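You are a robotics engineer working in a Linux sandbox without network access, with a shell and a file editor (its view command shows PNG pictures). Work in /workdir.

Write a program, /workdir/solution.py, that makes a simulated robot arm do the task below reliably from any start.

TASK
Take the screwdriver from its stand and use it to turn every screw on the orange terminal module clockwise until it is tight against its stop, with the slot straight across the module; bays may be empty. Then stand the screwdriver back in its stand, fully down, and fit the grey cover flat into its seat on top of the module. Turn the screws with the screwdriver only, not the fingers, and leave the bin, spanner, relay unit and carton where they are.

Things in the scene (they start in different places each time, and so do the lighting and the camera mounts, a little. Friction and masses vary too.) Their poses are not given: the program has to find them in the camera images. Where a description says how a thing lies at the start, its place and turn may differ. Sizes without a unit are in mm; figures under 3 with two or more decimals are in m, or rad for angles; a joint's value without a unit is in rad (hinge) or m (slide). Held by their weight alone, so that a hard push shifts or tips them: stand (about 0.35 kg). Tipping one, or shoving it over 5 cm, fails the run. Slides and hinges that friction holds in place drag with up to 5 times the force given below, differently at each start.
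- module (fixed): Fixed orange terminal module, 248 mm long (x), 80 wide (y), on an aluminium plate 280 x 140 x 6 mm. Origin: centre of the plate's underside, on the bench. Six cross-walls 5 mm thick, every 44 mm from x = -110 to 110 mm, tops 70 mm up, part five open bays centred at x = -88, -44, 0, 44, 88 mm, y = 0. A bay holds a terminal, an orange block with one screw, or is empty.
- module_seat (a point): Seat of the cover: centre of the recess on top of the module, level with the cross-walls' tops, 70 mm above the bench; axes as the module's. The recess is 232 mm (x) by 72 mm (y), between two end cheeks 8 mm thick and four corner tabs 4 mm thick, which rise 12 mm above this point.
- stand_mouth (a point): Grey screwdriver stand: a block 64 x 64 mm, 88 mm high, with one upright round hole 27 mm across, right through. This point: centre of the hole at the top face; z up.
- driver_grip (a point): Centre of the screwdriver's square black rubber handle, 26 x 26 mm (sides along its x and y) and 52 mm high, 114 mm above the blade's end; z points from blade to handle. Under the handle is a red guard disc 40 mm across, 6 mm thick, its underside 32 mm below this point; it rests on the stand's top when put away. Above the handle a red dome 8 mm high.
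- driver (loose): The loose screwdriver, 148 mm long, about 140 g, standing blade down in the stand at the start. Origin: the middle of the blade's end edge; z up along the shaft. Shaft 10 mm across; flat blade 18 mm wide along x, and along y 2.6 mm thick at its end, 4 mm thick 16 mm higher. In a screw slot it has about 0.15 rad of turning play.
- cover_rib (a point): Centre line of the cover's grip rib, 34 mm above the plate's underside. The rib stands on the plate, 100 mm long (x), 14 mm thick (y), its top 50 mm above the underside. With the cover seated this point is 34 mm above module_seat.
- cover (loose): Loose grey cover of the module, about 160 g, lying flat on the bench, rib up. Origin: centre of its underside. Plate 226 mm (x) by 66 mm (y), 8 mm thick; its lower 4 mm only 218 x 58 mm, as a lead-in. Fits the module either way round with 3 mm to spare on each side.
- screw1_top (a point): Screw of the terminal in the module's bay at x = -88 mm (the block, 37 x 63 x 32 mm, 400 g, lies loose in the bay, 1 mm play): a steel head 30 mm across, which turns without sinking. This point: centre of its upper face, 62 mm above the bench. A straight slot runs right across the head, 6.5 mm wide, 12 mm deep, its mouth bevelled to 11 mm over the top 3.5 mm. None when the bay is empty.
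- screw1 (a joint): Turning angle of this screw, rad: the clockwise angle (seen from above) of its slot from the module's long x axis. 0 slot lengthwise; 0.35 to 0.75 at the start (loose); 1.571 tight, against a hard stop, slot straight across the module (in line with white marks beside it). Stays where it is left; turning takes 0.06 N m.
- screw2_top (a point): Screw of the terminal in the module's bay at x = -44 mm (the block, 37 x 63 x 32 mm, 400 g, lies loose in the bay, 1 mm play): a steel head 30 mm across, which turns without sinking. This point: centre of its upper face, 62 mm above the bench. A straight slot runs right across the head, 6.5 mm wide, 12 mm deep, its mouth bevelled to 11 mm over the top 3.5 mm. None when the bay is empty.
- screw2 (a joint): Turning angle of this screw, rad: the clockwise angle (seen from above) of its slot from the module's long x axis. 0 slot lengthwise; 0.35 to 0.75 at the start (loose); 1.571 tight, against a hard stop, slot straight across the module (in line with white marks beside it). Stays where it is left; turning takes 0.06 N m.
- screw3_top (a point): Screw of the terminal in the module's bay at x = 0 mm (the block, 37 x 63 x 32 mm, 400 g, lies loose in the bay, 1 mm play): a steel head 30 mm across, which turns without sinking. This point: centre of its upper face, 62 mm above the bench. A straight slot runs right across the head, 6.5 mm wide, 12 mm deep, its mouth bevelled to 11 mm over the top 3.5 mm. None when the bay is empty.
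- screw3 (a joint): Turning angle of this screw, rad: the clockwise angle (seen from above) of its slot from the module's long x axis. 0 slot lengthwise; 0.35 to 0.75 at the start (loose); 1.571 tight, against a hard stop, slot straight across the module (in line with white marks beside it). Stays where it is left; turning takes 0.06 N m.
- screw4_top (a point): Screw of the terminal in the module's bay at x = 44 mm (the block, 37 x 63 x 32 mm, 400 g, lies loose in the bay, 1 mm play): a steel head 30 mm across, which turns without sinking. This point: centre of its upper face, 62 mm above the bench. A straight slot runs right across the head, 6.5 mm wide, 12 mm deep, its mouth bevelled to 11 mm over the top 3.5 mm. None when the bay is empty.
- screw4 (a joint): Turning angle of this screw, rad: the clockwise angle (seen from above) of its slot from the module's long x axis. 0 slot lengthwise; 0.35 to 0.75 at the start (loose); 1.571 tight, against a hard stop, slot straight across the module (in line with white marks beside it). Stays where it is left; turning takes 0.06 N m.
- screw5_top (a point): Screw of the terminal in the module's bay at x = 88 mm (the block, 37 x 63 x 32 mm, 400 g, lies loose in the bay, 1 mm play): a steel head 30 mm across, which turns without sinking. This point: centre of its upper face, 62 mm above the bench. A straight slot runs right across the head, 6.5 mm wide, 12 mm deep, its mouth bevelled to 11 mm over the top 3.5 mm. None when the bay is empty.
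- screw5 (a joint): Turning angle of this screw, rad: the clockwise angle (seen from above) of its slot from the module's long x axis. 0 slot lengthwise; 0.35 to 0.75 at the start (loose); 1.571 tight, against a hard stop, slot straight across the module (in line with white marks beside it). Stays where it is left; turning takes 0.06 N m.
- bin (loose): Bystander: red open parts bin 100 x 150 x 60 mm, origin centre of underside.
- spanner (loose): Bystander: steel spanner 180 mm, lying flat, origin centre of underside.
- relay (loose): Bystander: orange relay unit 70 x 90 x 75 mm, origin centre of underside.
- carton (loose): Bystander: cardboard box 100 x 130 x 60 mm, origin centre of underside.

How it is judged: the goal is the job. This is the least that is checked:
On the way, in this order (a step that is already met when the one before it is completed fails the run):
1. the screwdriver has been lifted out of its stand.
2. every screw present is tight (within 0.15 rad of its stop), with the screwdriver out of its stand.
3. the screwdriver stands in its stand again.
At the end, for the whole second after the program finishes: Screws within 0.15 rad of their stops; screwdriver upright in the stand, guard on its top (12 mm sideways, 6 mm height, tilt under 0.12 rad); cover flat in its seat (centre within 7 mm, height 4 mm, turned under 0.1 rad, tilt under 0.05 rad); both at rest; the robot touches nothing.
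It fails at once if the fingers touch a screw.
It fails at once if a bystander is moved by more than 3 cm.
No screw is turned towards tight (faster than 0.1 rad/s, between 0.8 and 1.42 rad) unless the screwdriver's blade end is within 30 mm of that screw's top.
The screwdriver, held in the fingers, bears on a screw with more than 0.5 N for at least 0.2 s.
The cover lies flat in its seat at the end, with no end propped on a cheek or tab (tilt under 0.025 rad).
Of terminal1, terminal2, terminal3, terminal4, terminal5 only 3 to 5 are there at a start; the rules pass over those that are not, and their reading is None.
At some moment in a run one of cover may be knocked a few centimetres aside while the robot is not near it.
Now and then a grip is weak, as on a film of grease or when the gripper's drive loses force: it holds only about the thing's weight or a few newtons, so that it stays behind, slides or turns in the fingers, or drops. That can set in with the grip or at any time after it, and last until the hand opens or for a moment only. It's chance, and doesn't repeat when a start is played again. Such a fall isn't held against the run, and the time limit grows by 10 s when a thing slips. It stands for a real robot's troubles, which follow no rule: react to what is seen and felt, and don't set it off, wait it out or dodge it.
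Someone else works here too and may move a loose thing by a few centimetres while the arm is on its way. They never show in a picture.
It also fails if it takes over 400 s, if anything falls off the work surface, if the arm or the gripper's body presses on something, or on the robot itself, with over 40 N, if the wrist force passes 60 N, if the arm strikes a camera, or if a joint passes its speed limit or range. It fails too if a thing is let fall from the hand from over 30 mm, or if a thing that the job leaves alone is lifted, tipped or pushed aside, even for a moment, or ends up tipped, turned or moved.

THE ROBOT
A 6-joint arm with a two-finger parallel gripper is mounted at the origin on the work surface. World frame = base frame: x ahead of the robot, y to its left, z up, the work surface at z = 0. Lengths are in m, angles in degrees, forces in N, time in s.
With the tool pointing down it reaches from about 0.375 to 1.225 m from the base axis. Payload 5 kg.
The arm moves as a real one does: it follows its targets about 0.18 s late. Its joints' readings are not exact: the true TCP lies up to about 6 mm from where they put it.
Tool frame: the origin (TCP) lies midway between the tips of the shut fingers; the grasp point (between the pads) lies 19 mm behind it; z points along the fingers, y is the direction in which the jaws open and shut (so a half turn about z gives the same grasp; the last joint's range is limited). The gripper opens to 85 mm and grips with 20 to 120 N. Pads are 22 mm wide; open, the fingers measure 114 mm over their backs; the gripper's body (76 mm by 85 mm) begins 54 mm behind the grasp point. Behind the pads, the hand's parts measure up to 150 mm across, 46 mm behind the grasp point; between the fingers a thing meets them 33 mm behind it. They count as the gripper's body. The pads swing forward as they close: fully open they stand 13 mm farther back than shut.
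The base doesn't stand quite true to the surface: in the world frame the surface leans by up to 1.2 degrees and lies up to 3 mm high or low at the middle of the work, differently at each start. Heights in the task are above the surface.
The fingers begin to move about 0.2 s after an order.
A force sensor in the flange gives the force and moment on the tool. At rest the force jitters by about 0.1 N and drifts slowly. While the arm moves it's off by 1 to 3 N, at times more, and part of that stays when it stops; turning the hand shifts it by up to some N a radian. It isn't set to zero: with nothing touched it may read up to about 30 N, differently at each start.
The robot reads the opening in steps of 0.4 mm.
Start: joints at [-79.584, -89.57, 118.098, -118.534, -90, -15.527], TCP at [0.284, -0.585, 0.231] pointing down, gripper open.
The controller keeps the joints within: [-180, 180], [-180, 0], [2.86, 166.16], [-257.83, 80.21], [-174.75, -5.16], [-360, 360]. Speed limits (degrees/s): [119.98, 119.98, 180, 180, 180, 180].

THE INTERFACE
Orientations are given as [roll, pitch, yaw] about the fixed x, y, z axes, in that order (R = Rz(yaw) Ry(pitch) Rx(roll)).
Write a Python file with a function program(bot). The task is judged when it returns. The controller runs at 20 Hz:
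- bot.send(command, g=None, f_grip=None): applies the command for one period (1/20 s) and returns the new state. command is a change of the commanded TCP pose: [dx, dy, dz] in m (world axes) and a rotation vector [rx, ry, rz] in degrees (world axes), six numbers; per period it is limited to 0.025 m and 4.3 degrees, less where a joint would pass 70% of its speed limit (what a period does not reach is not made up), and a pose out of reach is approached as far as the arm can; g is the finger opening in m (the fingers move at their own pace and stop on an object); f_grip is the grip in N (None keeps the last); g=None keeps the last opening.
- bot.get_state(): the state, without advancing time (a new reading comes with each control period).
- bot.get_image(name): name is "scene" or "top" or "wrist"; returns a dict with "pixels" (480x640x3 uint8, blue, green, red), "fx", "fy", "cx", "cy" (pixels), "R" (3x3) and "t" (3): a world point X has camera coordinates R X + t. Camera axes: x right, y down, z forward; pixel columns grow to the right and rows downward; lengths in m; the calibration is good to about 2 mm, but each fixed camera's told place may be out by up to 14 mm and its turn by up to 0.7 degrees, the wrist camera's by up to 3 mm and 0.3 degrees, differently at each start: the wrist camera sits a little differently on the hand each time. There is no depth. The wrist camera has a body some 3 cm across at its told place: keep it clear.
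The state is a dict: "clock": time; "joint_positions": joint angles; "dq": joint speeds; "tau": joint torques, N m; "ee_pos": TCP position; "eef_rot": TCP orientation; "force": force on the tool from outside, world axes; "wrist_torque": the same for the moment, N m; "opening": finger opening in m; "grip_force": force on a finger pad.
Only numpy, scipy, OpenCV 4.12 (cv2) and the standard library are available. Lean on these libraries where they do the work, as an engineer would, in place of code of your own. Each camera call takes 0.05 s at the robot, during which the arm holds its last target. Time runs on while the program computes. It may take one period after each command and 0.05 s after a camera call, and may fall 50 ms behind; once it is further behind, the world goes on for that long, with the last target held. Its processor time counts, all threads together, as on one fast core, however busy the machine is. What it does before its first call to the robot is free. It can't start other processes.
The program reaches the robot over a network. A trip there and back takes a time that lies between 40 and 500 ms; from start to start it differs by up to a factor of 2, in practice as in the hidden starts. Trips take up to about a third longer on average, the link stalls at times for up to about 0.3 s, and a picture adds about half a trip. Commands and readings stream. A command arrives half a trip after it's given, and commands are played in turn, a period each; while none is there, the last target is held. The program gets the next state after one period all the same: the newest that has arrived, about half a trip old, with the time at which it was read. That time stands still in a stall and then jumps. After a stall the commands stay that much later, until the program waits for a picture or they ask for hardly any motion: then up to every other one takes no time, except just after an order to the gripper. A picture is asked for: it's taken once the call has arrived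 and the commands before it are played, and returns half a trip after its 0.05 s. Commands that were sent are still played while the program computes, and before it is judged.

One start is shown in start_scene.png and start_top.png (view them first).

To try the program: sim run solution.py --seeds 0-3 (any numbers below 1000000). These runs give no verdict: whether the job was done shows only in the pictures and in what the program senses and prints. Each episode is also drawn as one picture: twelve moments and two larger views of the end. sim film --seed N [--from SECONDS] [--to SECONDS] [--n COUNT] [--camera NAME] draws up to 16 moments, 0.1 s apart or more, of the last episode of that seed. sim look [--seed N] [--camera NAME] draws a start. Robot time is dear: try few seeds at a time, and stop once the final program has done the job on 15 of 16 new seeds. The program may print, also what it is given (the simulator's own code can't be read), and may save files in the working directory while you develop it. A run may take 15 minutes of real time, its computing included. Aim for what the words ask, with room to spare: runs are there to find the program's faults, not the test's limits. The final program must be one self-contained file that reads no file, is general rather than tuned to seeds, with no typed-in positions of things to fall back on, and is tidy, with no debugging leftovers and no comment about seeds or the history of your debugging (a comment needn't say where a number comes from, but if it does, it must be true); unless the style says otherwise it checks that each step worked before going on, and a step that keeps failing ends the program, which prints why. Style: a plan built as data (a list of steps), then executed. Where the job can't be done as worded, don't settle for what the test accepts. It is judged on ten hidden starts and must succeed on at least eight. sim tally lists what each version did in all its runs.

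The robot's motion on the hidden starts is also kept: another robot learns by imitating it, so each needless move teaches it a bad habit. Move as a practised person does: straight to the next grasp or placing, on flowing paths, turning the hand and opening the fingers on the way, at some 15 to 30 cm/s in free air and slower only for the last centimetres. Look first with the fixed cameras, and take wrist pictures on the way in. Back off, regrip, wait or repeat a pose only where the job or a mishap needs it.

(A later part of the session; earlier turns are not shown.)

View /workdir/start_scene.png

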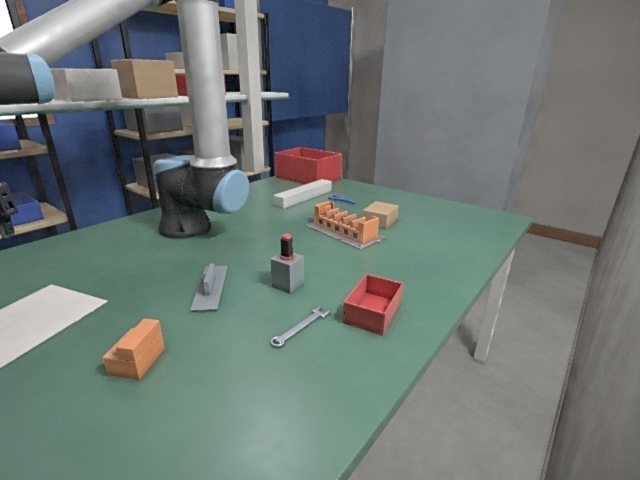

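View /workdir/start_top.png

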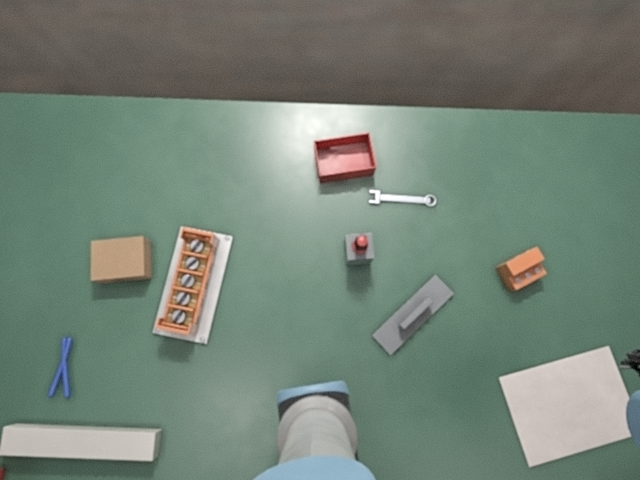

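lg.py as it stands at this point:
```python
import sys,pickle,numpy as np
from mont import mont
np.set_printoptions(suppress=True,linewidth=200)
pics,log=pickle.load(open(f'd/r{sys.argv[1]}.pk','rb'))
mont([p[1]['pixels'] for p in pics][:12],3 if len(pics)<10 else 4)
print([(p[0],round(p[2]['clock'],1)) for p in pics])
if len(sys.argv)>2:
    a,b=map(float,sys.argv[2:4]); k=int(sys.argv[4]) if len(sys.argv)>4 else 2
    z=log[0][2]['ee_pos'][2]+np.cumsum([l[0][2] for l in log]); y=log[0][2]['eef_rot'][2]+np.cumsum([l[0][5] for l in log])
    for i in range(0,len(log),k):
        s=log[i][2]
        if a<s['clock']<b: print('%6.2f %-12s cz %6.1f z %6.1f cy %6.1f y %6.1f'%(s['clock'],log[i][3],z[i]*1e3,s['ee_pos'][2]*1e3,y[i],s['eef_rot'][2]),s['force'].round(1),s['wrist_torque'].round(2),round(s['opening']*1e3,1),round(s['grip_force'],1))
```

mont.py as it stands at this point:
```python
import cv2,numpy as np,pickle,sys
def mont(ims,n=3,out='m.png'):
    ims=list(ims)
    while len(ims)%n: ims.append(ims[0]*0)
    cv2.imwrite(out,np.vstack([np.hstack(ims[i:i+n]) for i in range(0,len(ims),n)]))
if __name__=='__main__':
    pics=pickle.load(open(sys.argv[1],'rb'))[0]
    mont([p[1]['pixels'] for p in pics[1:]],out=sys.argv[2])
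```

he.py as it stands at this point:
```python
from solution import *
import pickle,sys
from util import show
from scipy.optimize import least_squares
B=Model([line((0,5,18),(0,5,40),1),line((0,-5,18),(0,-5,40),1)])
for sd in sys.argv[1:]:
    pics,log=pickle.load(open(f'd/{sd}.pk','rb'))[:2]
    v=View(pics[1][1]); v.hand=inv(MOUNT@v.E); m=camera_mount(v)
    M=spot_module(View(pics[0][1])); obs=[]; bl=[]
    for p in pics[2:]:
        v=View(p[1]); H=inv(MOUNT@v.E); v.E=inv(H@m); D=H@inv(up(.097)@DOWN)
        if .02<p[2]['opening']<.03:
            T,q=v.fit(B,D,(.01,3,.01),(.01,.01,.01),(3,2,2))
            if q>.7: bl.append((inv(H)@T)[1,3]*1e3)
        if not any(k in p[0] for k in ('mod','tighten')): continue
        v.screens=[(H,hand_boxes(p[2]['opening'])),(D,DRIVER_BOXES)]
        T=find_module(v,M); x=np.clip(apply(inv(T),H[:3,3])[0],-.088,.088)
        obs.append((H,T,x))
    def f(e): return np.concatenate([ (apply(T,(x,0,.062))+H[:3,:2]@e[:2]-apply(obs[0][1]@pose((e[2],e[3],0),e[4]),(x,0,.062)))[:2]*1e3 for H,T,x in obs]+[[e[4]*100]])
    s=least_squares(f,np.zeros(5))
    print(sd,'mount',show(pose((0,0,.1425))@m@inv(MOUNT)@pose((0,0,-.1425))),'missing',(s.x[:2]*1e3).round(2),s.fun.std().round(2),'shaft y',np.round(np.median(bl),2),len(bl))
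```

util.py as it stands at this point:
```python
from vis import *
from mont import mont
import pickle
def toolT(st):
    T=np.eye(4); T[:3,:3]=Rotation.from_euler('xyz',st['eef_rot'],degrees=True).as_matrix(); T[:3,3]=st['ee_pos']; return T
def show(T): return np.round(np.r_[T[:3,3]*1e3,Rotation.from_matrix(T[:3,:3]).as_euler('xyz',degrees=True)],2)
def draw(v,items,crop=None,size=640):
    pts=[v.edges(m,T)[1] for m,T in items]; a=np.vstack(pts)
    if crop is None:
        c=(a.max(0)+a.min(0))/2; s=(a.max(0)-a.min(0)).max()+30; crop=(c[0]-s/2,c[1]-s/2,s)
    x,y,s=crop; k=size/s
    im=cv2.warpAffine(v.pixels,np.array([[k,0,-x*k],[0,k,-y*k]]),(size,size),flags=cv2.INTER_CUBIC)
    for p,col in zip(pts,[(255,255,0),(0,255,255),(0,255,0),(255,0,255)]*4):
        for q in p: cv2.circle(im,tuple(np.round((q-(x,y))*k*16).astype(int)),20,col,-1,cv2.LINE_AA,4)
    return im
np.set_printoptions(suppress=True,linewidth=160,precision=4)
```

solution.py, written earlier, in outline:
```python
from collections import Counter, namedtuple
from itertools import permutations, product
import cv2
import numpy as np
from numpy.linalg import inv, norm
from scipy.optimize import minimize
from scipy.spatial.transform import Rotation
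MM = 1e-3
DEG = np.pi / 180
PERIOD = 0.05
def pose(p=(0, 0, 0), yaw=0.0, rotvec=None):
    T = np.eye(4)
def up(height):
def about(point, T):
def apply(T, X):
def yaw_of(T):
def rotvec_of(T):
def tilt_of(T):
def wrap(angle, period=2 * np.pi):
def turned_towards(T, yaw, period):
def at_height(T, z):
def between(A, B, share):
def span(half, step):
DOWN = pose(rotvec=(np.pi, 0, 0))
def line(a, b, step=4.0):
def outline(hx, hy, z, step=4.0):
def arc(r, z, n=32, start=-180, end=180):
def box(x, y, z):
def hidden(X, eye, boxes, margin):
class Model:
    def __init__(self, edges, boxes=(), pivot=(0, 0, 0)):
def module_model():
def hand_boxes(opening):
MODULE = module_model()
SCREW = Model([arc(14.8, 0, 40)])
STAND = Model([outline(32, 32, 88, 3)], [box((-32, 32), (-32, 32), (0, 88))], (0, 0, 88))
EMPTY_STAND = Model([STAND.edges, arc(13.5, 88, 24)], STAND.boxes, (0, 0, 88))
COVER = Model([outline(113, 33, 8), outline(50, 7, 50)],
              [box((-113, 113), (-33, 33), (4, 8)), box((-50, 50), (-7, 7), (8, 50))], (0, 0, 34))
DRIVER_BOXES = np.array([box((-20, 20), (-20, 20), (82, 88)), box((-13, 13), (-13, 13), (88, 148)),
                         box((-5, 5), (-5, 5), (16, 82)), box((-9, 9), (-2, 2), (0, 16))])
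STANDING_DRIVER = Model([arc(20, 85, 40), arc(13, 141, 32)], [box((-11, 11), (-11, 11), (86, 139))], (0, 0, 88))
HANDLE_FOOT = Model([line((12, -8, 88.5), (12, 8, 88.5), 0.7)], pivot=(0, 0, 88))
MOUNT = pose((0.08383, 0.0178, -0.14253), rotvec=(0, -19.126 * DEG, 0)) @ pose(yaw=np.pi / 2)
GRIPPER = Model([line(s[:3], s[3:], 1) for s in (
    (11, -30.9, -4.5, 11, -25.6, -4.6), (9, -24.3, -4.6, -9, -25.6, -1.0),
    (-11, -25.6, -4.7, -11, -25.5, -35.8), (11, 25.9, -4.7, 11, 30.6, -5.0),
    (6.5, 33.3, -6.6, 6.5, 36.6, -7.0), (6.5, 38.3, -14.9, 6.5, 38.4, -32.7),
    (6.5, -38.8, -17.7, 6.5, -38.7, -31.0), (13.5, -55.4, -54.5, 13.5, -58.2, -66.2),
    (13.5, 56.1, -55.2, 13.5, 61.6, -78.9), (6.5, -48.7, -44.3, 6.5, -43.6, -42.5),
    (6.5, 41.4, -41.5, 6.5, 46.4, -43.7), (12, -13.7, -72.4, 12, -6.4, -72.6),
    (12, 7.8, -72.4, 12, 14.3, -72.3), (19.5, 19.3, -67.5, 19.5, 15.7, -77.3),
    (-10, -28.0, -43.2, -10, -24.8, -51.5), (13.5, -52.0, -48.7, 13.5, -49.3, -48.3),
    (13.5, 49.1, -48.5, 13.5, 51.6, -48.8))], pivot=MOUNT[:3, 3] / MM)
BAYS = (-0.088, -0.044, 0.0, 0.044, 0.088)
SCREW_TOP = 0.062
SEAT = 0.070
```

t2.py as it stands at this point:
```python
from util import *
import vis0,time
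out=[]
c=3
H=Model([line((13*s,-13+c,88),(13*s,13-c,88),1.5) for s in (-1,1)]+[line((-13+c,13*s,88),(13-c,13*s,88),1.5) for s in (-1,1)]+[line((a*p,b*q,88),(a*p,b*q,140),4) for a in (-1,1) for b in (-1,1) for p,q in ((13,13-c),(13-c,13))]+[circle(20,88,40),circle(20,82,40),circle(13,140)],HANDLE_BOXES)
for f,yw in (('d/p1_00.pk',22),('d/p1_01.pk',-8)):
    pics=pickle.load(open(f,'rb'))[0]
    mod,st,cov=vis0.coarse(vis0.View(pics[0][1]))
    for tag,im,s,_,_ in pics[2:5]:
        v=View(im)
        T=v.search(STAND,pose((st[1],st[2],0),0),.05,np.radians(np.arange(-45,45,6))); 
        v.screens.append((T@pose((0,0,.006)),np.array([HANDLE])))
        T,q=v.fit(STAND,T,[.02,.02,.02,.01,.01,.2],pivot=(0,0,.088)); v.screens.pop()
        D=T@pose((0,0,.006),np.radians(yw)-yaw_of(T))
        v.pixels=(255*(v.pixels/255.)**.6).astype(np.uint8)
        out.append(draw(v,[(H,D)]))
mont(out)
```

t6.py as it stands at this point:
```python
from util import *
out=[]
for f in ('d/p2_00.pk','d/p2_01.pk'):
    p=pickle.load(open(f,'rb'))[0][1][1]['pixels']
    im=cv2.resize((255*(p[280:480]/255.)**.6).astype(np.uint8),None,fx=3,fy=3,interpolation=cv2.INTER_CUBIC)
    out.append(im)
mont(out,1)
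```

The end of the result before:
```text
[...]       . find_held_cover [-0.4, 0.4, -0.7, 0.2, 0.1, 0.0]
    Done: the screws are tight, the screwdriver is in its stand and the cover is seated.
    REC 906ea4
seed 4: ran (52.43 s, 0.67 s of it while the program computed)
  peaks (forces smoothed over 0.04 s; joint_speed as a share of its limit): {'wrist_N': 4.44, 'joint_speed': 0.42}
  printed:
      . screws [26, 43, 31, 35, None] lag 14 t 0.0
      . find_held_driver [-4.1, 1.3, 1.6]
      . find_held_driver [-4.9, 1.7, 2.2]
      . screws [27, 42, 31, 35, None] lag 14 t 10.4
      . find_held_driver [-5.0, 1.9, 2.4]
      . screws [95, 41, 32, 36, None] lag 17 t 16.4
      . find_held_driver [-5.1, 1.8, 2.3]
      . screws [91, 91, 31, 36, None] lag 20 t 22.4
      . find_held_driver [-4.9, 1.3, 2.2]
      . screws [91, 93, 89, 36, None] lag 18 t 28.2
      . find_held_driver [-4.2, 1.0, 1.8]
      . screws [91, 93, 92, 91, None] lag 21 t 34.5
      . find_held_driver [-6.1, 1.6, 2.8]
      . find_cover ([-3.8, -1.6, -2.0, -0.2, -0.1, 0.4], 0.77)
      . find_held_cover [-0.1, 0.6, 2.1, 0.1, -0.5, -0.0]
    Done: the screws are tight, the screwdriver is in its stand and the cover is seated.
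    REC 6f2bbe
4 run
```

```bash
cd /workdir; python3 lg.py 3 5.3 7.2 1; python3 lg.py 2 43 55 3; python3 -c "
from mont import *
p=pickle.load(open('d/r2.pk','rb'))[0]; mont([x[1]['pixels'] for x in p[-4:]],2)"; python3 he.py r2 r3 r4
```

View /workdir/m.png

```text
[('top:program', 0.2), ('wrist:take_driver', 3.8), ('wrist:take_driver', 8.1), ('wrist:lift_driver', 11.3), ('wrist:go_to_module', 13.1), ('wrist:leave_slot', 18.9), ('wrist:leave_slot', 24.1), ('wrist:leave_slot', 29.6), ('wrist:leave_slot', 34.9), ('wrist:leave_slot', 40.2), ('wrist:go_to_stand', 42.3), ('wrist:check_stowed', 45.1), ('wrist:take_cover', 47.7), ('wrist:fit_cover', 53.2), ('wrist:check_cover', 55.9)]
  5.35 grip         cz   95.1 z  100.3 cy   31.5 y   31.5 [ 0.5 -0.2 -0. ] [-0.01  0.02 -0.  ] 49.9 0.0
  5.38 grip         cz   95.1 z   99.0 cy   31.5 y   31.5 [ 0.5 -0.9  0.4] [-0.01  0.01  0.  ] 49.9 0.0
  5.43 grip         cz   95.1 z   97.5 cy   31.5 y   31.5 [ 0.  -0.3  0.6] [-0.01  0.02 -0.  ] 49.9 0.0
  5.49 grip         cz   95.1 z   96.3 cy   31.5 y   31.5 [ 0.3 -0.6 -0. ] [-0.01  0.   -0.01] 49.9 0.0
  5.54 grip         cz   95.1 z   95.8 cy   31.5 y   31.5 [ 0.5 -0.4 -0.2] [-0.01  0.01  0.  ] 49.9 0.0
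  5.59 grip         cz   95.1 z   95.5 cy   31.5 y   31.5 [ 0.4 -0.1  0.3] [ 0.    0.01 -0.01] 49.9 0.0
  5.63 grip         cz   95.1 z   95.3 cy   31.5 y   31.5 [ 0.6 -0.5  0.2] [-0.02  0.   -0.01] 48.8 0.0
  5.68 grip         cz   95.1 z   95.2 cy   31.5 y   31.5 [0.4 0.3 0.6] [ 0.08  0.01 -0.01] 41.5 0.1
  5.73 grip         cz   95.1 z   95.2 cy   31.5 y   31.5 [-3.2 -0.9 15.1] [-0.08  0.98 -0.04] 34.7 40.1
  5.79 take_driver  cz   95.1 z   95.4 cy   31.5 y   31.5 [-1.6 -0.2  7.5] [ 0.    0.55 -0.01] 33.9 39.0
  5.85 release      cz   95.1 z   95.4 cy   31.5 y   31.5 [-1.3 -0.2  7.2] [ 0.    0.56 -0.01] 33.9 39.0
  5.88 release      cz   95.1 z   95.4 cy   31.5 y   31.5 [-1.3 -0.2  7.4] [ 0.    0.57 -0.02] 33.9 39.0
  5.93 release      cz   95.1 z   95.3 cy   31.5 y   31.5 [0.5 0.  0.9] [-0.    0.02 -0.01] 33.9 37.0
  6.00 release      cz   95.1 z   95.1 cy   31.5 y   31.5 [-1.4  3.2 -0.4] [0.68 0.4  0.02] 25.9 18.0
  6.05 release      cz   95.1 z   95.1 cy   31.5 y   31.5 [-0.  -0.2  1.6] [ 0.    0.13 -0.  ] 25.9 17.4
  6.09 release      cz   95.1 z   95.1 cy   31.5 y   31.5 [ 0.3 -0.2  1. ] [-0.03 -0.03  0.  ] 25.9 11.7
  6.15 release      cz   95.1 z   95.1 cy   31.5 y   31.5 [0.3 0.1 0.7] [-0.01  0.01 -0.  ] 25.9 9.6
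  6.20 release      cz   95.1 z   95.1 cy   31.5 y   31.5 [ 0.5 -0.1  0.9] [ 0.    0.02 -0.  ] 29.3 0.0
  6.22 release      cz   95.1 z   95.1 cy   31.5 y   31.5 [-0.  -0.1  1. ] [-0.    0.01 -0.  ] 31.6 0.0
  6.29 release      cz   95.1 z   95.1 cy   31.5 y   31.5 [0.3 0.2 0.7] [-0.    0.02 -0.  ] 43.1 0.0
  6.35 take_driver  cz   95.6 z   95.1 cy   31.5 y   31.5 [0.4 0.3 0.4] [-0.    0.01 -0.  ] 49.5 0.0
  6.39 take_driver  cz   97.7 z   95.0 cy   31.5 y   31.5 [ 0.4 -0.   0.6] [-0.  0.  0.] 49.9 0.0
  6.45 take_driver  cz  102.8 z   95.1 cy   31.5 y   31.5 [ 0.1 -0.   0.9] [-0.01  0.01 -0.  ] 49.9 0.0
  6.49 take_driver  cz  111.2 z   95.1 cy   31.5 y   31.5 [ 0.5 -0.   0.7] [-0.    0.   -0.01] 49.9 0.0
  6.54 take_driver  cz  122.6 z   95.0 cy   31.5 y   31.5 [0.4 0.1 0.7] [-0.    0.01 -0.  ] 49.9 0.0
  6.60 take_driver  cz  135.6 z   95.1 cy   31.5 y   31.5 [0.4 0.2 0.9] [-0. -0.  0.] 49.9 0.0
  6.65 take_driver  cz  148.9 z   95.2 cy   31.5 y   31.5 [0.4 0.5 0.5] [-0.01  0.   -0.  ] 49.9 0.0
  6.70 take_driver  cz  161.3 z   96.1 cy   31.5 y   31.5 [-0.1  0.4 -0.1] [-0.    0.01 -0.  ] 49.9 0.0
  6.75 take_driver  cz  171.7 z   98.2 cy   31.5 y   31.5 [ 0.7  0.6 -0.7] [-0.01  0.02 -0.01] 49.9 0.0
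  6.79 take_driver  cz  179.0 z  101.5 cy   31.5 y   31.5 [-0.2  0.3 -2.7] [-0.01  0.03 -0.  ] 49.9 0.0
  6.83 take_driver  cz  183.1 z  106.5 cy   31.5 y   31.5 [-1.6  0.  -2.3] [-0.01  0.04  0.  ] 49.9 0.0
  6.89 take_driver  cz  184.7 z  116.1 cy   31.5 y   31.5 [ 0.1 -0.4 -3.3] [0.   0.02 0.01] 49.9 0.0
  6.94 take_driver  cz  185.1 z  126.4 cy   31.5 y   31.5 [-0.3 -0.1 -1. ] [-0.02  0.02 -0.01] 49.9 0.0
  6.99 travel       cz  185.1 z  137.7 cy   31.4 y   31.5 [ 1.5 -0.5 -1.7] [-0.01  0.01 -0.01] 49.9 0.0
  7.02 travel       cz  185.5 z  143.5 cy   30.8 y   31.5 [ 1.1 -1.5  0.6] [-0.02  0.01 -0.01] 49.9 0.0
  7.09 travel       cz  186.2 z  159.6 cy   29.4 y   31.5 [ 1.6 -0.1  1. ] [-0.02  0.01 -0.  ] 49.9 0.0
  7.15 travel       cz  187.5 z  169.5 cy   27.0 y   31.5 [ 1.5  0.3 -0.6] [-0.    0.01 -0.01] 49.9 0.0
  7.18 travel       cz  189.2 z  173.8 cy   23.9 y   31.5 [-0.4  0.2  1.1] [-0.    0.02  0.  ] 49.9 0.0
[('top:program', 0.3), ('wrist:take_driver', 3.5), ('wrist:lift_driver', 6.7), ('wrist:go_to_module', 9.0), ('wrist:leave_slot', 15.0), ('wrist:leave_slot', 20.7), ('wrist:leave_slot', 26.2), ('wrist:leave_slot', 31.9), ('wrist:leave_slot', 37.4), ('wrist:go_to_stand', 39.6), ('wrist:check_stowed', 43.1), ('wrist:take_cover', 44.9), ('wrist:fit_cover', 50.7), ('wrist:fit_cover', 52.9)]
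 43.15 take_cover   cz  188.1 z  187.0 cy  -66.3 y  -66.4 [-0.4 -1.9 -7.1] [ 0.06 -0.13  0.02] 49.9 0.0
 43.31 take_cover   cz  187.6 z  187.9 cy  -63.7 y  -66.4 [-0.5 -2.7 -8.8] [ 0.06 -0.13  0.03] 49.9 0.0
 43.46 take_cover   cz  186.4 z  188.1 cy  -57.4 y  -66.4 [ 0.2 -1.8 -8.5] [ 0.08 -0.13  0.03] 49.9 0.0
 43.61 take_cover   cz  181.5 z  188.0 cy  -50.9 y  -65.8 [ 0.8 -0.6 -8. ] [ 0.23 -0.14  0.02] 49.9 0.0
 43.76 take_cover   cz  162.4 z  187.5 cy  -45.3 y  -62.9 [-0.2  0.  -6.7] [ 0.23 -0.12  0.01] 49.9 0.0
 43.80 take_cover   cz  137.4 z  187.2 cy  -40.0 y  -61.5 [ 1.3  1.5 -7.9] [ 0.19 -0.13  0.02] 49.9 0.0
 44.05 take_cover   cz  112.4 z  180.4 cy  -34.8 y  -51.7 [-0.1 -1.2 -7.1] [-0.03 -0.11  0.02] 49.9 0.0
 44.20 take_cover   cz   93.5 z  172.2 cy  -30.8 y  -48.1 [-0.1 -1.1 -7. ] [ 0.15 -0.08  0.02] 49.9 0.0
 44.35 take_cover   cz   89.6 z  158.2 cy  -30.0 y  -44.4 [ 0.1  0.4 -7. ] [ 0.14 -0.1  -0.  ] 49.9 0.0
 45.15 take_cover   cz   86.6 z   89.7 cy  -30.2 y  -30.0 [-0.2 -0.  -7.5] [ 0.06 -0.07  0.  ] 49.9 0.0
 45.29 take_cover   cz   74.0 z   89.6 cy  -31.3 y  -30.0 [ 0.1  0.2 -7.6] [ 0.06 -0.07 -0.01] 49.9 0.0
 45.43 take_cover   cz   58.4 z   89.3 cy  -32.5 y  -30.0 [-0.4  0.1 -7.2] [ 0.08 -0.04 -0.  ] 49.9 0.0
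 45.60 take_cover   cz   43.1 z   84.7 cy  -33.2 y  -30.4 [-1.  -0.8 -7.4] [0.11 0.01 0.01] 62.1 0.0
 45.75 take_cover   cz   28.1 z   73.2 cy  -33.3 y  -31.4 [-0.1 -0.8 -8.5] [ 0.01 -0.14  0.01] 62.1 0.0
 45.90 take_cover   cz   15.0 z   61.8 cy  -33.3 y  -32.2 [-1.2 -2.  -7.1] [ 0.06 -0.09  0.01] 62.1 0.0
 46.04 take_cover   cz    7.1 z   48.7 cy  -33.3 y  -32.9 [ 0.5 -1.8 -6.9] [ 0.03 -0.12  0.02] 62.1 0.0
 46.18 take_cover   cz    4.7 z   34.6 cy  -33.3 y  -33.2 [ 1.2 -0.6 -6.6] [ 0.04 -0.08  0.  ] 62.1 0.0
 46.34 grip         cz    4.6 z   20.1 cy  -33.3 y  -33.3 [ 0.1 -0.7 -8.3] [ 0.04 -0.06  0.01] 62.1 0.0
 46.50 grip         cz    4.6 z   10.1 cy  -33.3 y  -33.3 [ 0.7 -0.9 -7.7] [ 0.05 -0.06  0.02] 62.1 0.0
 46.64 grip         cz    4.6 z    6.0 cy  -33.3 y  -33.3 [-0.2 -0.6 -8.7] [ 0.06 -0.08  0.  ] 62.1 0.0
 46.80 grip         cz    4.6 z    4.9 cy  -33.3 y  -33.3 [-0.3 -0.8 -7.7] [ 0.05 -0.08  0.01] 52.6 0.0
 46.95 grip         cz    4.6 z    4.7 cy  -33.3 y  -33.3 [ 0.  -0.7 -7.4] [ 0.05 -0.07  0.01] 30.1 0.0
 47.09 grip         cz    4.6 z    4.8 cy  -33.3 y  -33.3 [-0.6 -1.  -7.7] [ 0.01 -0.06 -0.  ] 13.7 39.6
 47.25 fit_cover    cz    9.9 z    4.7 cy  -33.3 y  -33.3 [-1.  -0.7 -6.2] [ 0.1  -0.04 -0.01] 13.7 39.8
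 47.38 fit_cover    cz   38.4 z    4.7 cy  -33.3 y  -33.3 [-0.7 -1.1 -6.1] [ 0.1  -0.05 -0.  ] 13.7 39.8
 47.54 fit_cover    cz   78.4 z    5.0 cy  -33.3 y  -33.3 [ -0.6  -1.2 -10.1] [ 0.09 -0.02  0.01] 13.7 39.3
 47.70 fit_cover    cz  114.5 z   14.0 cy  -33.0 y  -33.3 [ -0.9  -0.1 -10. ] [ 0.09 -0.03  0.01] 13.7 39.3
 47.85 fit_cover    cz  138.2 z   41.5 cy  -31.8 y  -33.3 [  1.    0.1 -10. ] [ 0.08 -0.04  0.  ] 13.7 39.3
 48.00 fit_cover    cz  158.4 z   78.7 cy  -30.4 y  -33.2 [  0.   -2.5 -10.8] [-0.03 -0.06  0.01] 13.7 39.3
 48.15 fit_cover    cz  178.6 z  112.6 cy  -29.0 y  -32.8 [ 2.3 -5.1 -7.7] [-0.13 -0.07  0.01] 13.7 39.3
 48.30 fit_cover    cz  196.2 z  137.4 cy  -27.6 y  -31.7 [-0.2 -0.8 -8.2] [ 0.02 -0.04  0.01] 13.7 39.3
 48.45 fit_cover    cz  201.9 z  158.6 cy  -26.0 y  -30.4 [ 0.1 -0.6 -9.4] [ 0.08 -0.03  0.01] 13.7 39.3
 48.60 fit_cover    cz  202.0 z  178.7 cy  -24.4 y  -29.0 [  1.3  -0.3 -11. ] [ 0.07 -0.02  0.02] 13.7 39.3
 48.73 fit_cover    cz  202.0 z  193.0 cy  -22.8 y  -27.7 [-0.9  0.2 -9.9] [ 0.06 -0.03  0.01] 13.7 39.3
 48.90 fit_cover    cz  202.0 z  200.5 cy  -21.2 y  -26.0 [ 1.   0.2 -9.8] [ 0.07 -0.01  0.01] 13.7 39.3
 49.03 fit_cover    cz  200.8 z  201.7 cy  -19.6 y  -24.6 [-0.4 -0.1 -8.2] [ 0.1  -0.03  0.01] 13.7 39.3
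 49.19 fit_cover    cz  192.0 z  201.9 cy  -18.0 y  -22.9 [-0.6  0.1 -9. ] [ 0.1  -0.01  0.02] 13.7 39.3
 49.35 fit_cover    cz  178.8 z  201.9 cy  -16.5 y  -21.3 [  0.6  -0.1 -10. ] [ 0.08 -0.01  0.01] 13.7 39.3
 49.50 fit_cover    cz  165.5 z  199.9 cy  -14.9 y  -19.7 [  1.5  -1.7 -10.1] [0.09 0.01 0.01] 13.7 39.3
 49.64 fit_cover    cz  152.2 z  192.5 cy  -13.4 y  -18.2 [ 0.5 -0.4 -8.8] [ 0.1  -0.01 -0.  ] 13.7 39.3
 49.78 fit_cover    cz  138.9 z  181.1 cy  -11.9 y  -16.8 [-0.8 -0.  -9.3] [0.09 0.01 0.01] 13.7 39.3
 49.95 fit_cover    cz  126.3 z  166.6 cy  -10.4 y  -15.1 [ 1.4 -1.  -8.6] [ 0.08  0.02 -0.  ] 13.7 39.3
 50.10 fit_cover    cz  120.3 z  153.4 cy   -9.7 y  -13.6 [  0.3  -1.9 -11.1] [0.08 0.02 0.01] 13.7 39.3
 50.72 fit_cover    cz  119.6 z  120.1 cy   -9.7 y   -9.7 [  0.6  -0.5 -10. ] [0.13 0.03 0.  ] 13.7 39.3
 50.88 fit_cover    cz  112.2 z  119.8 cy   -9.7 y   -9.7 [ 0.4  0.1 -9.6] [0.1  0.03 0.01] 13.7 39.3
 51.02 fit_cover    cz  100.3 z  119.7 cy   -9.7 y   -9.7 [-0.1  0.2 -9.4] [ 0.09  0.02 -0.  ] 13.7 39.3
 51.17 fit_cover    cz   95.0 z  118.4 cy   -9.7 y   -9.7 [-0.6  0.6 -8.7] [ 0.08  0.06 -0.  ] 13.7 39.3
 51.30 fit_cover    cz   90.5 z  111.7 cy   -9.7 y   -9.7 [-1.1 -0.  -8.9] [ 0.09  0.03 -0.01] 13.7 39.3
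 51.47 fit_cover    cz   86.6 z  101.2 cy   -9.7 y   -9.7 [ 0.4  0.1 -8.2] [0.06 0.02 0.01] 13.7 39.3
 51.62 fit_cover    cz   84.3 z   95.0 cy   -9.7 y   -9.7 [-1.2  0.  -8.9] [ 0.07  0.03 -0.01] 13.7 39.3
 51.77 fit_cover    cz   83.7 z   91.2 cy   -9.7 y   -9.7 [-3.5  0.4 -0.9] [ 0.06 -0.05 -0.03] 13.7 40.5
 51.92 back_off     cz  100.7 z   87.6 cy   -9.7 y   -9.7 [-3.1  0.9 -0.7] [ 0.11  0.05 -0.  ] 13.7 40.5
 52.05 back_off     cz  113.2 z   86.8 cy   -9.7 y   -9.7 [-17.7  -0.2  42.6] [-0.12  4.14 -0.02] 13.7 47.0
 52.22 fit_cover    cz  115.5 z   88.4 cy   -9.7 y   -9.7 [ -0.4   0.6 -10.5] [0.09 0.13 0.01] 13.7 39.5
 52.37 fit_cover    cz  119.1 z   99.5 cy   -9.7 y   -9.7 [  0.1   0.2 -10.9] [0.1  0.05 0.01] 13.7 39.5
 52.99 fit_cover    cz  118.4 z  119.0 cy   -9.7 y   -9.7 [-0.5 -0.4 -9.8] [ 0.11  0.04 -0.  ] 13.7 39.5
 53.13 fit_cover    cz  109.8 z  119.2 cy   -9.7 y   -9.7 [-0.4  0.  -9.5] [ 0.1   0.03 -0.01] 13.7 39.5
 53.27 fit_cover    cz   99.1 z  119.2 cy   -9.7 y   -9.7 [ -0.6   0.2 -10. ] [0.11 0.05 0.  ] 13.7 39.5
 53.44 fit_cover    cz   93.7 z  116.6 cy   -9.7 y   -9.7 [-1.2  0.6 -9.3] [ 0.11  0.12 -0.01] 13.7 39.5
 53.56 fit_cover    cz   89.2 z  110.8 cy   -9.7 y   -9.7 [-0.7 -0.3 -9.3] [ 0.08  0.03 -0.01] 13.7 39.5
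 53.73 fit_cover    cz   85.2 z  100.7 cy   -9.7 y   -9.7 [  1.6  -0.  -10. ] [ 0.06 -0.14 -0.  ] 13.7 39.5
 53.89 fit_cover    cz   82.6 z   93.9 cy   -9.7 y   -9.7 [ 0.2  0.1 -9.7] [ 0.07 -0.08 -0.02] 13.7 39.5
 54.03 fit_cover    cz   93.3 z   90.1 cy   -9.7 y   -9.7 [-4.5  0.3  2.7] [ 0.09  0.3  -0.02] 13.7 41.1
r2 mount [ 3.33 -1.05  1.49  0.1  -0.06 -0.09] missing [0. 0.] 0.0 shaft y -0.09 4
r3 mount [ 0.64 -1.29  3.32 -0.12 -0.05  0.04] missing [0. 0.] 0.0 shaft y -0.41 5
r4 mount [ 0.52 -1.08 -0.23 -0.05 -0.05  0.04] missing [0. 0.] 0.0 shaft y -0.0 4
```

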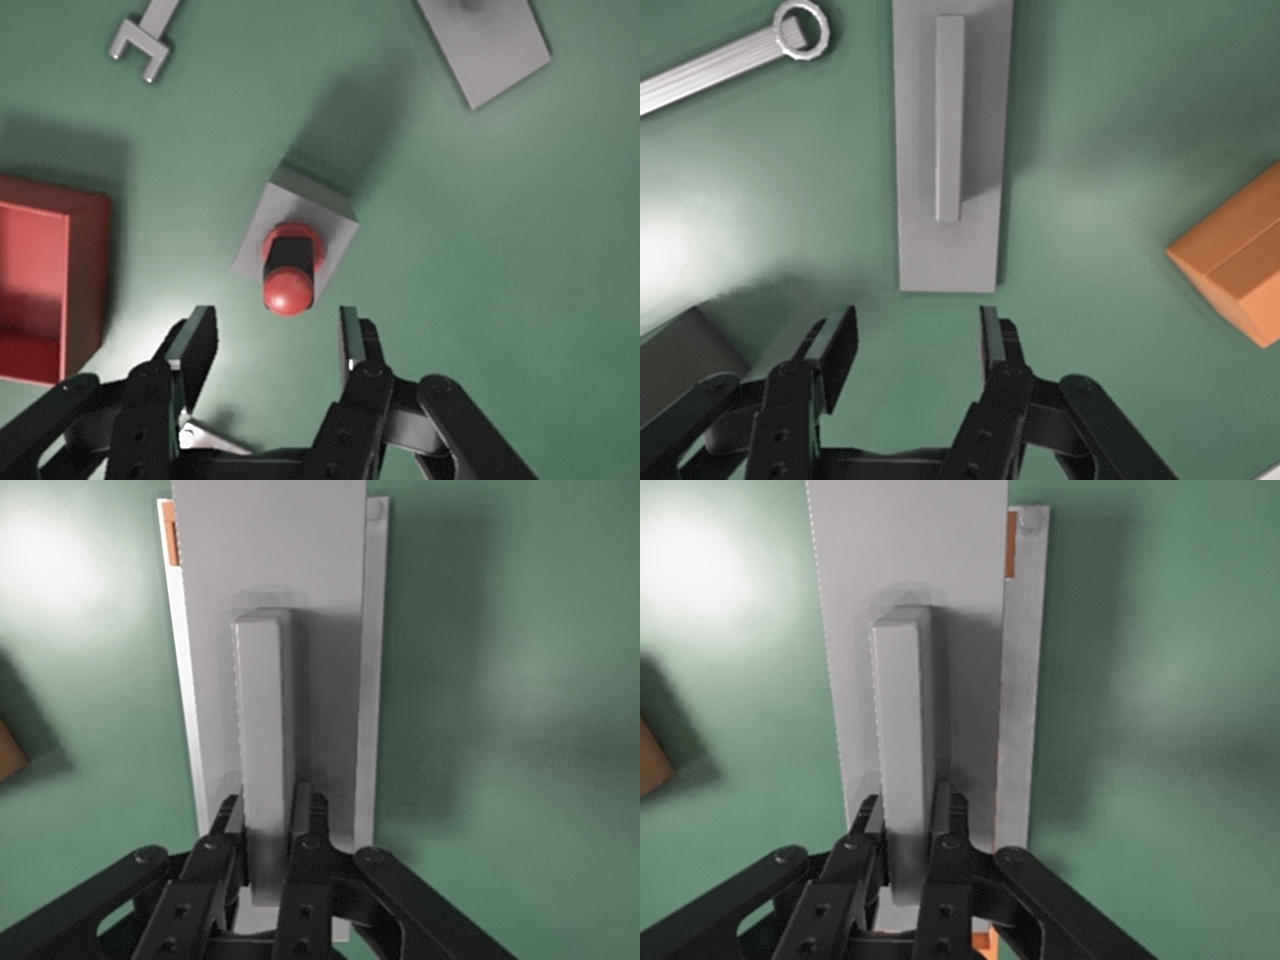

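```bash
cd /workdir; cat > hd.py <<'E'
from solution import *
import pickle,glob
from util import mont
def dataset():
  out=[]
  for f in sorted(glob.glob('d/r*.pk'))+['d/p1_00.pk','d/p1_01.pk','d/p2_01.pk']:
    pics=pickle.load(open(f,'rb'))[0]; s=spot_stand(View(pics[0][1]))
    for i,p in enumerate(pics):
        if p[2]['opening']>.045 and any(k in p[0] for k in('take_driver','stow','stand')):
            v=View(p[1]); S=find_stand(v,s)
            if S is None: print('nostand',f,i); continue
            out.append((f[2:-3]+p[0][-6:],v,S))
  return out
if __name__=='__main__':
  o=[]
  for n,v,S in dataset():
    D=find_standing_driver(v,S)
    if D is None: print('none',n); continue
    c=v.project(np.array([0,0,.1]),D); k=3
    im=cv2.warpAffine(v.pixels,np.array([[k,0,120-k*c[0]],[0,k,110-k*c[1]]]),(240,260),flags=cv2.INTER_CUBIC)
    q=(v.project(np.array([[12,12,88.5],[12,-12,88.5],[-12,-12,88.5],[-12,12,88.5]])*MM,D)-c)*k+(120,110)
    for x in q: cv2.circle(im,tuple(x.astype(int)),2,(0,255,255),-1)
    cv2.putText(im,f'{n} {yaw_of(D)/DEG:.0f}',(2,14),0,.5,(255,255,255)); o.append(im)
  mont(o,8)
E
python3 hd.py
```

View /workdir/m.png

```text
nostand d/r4.pk 1
```

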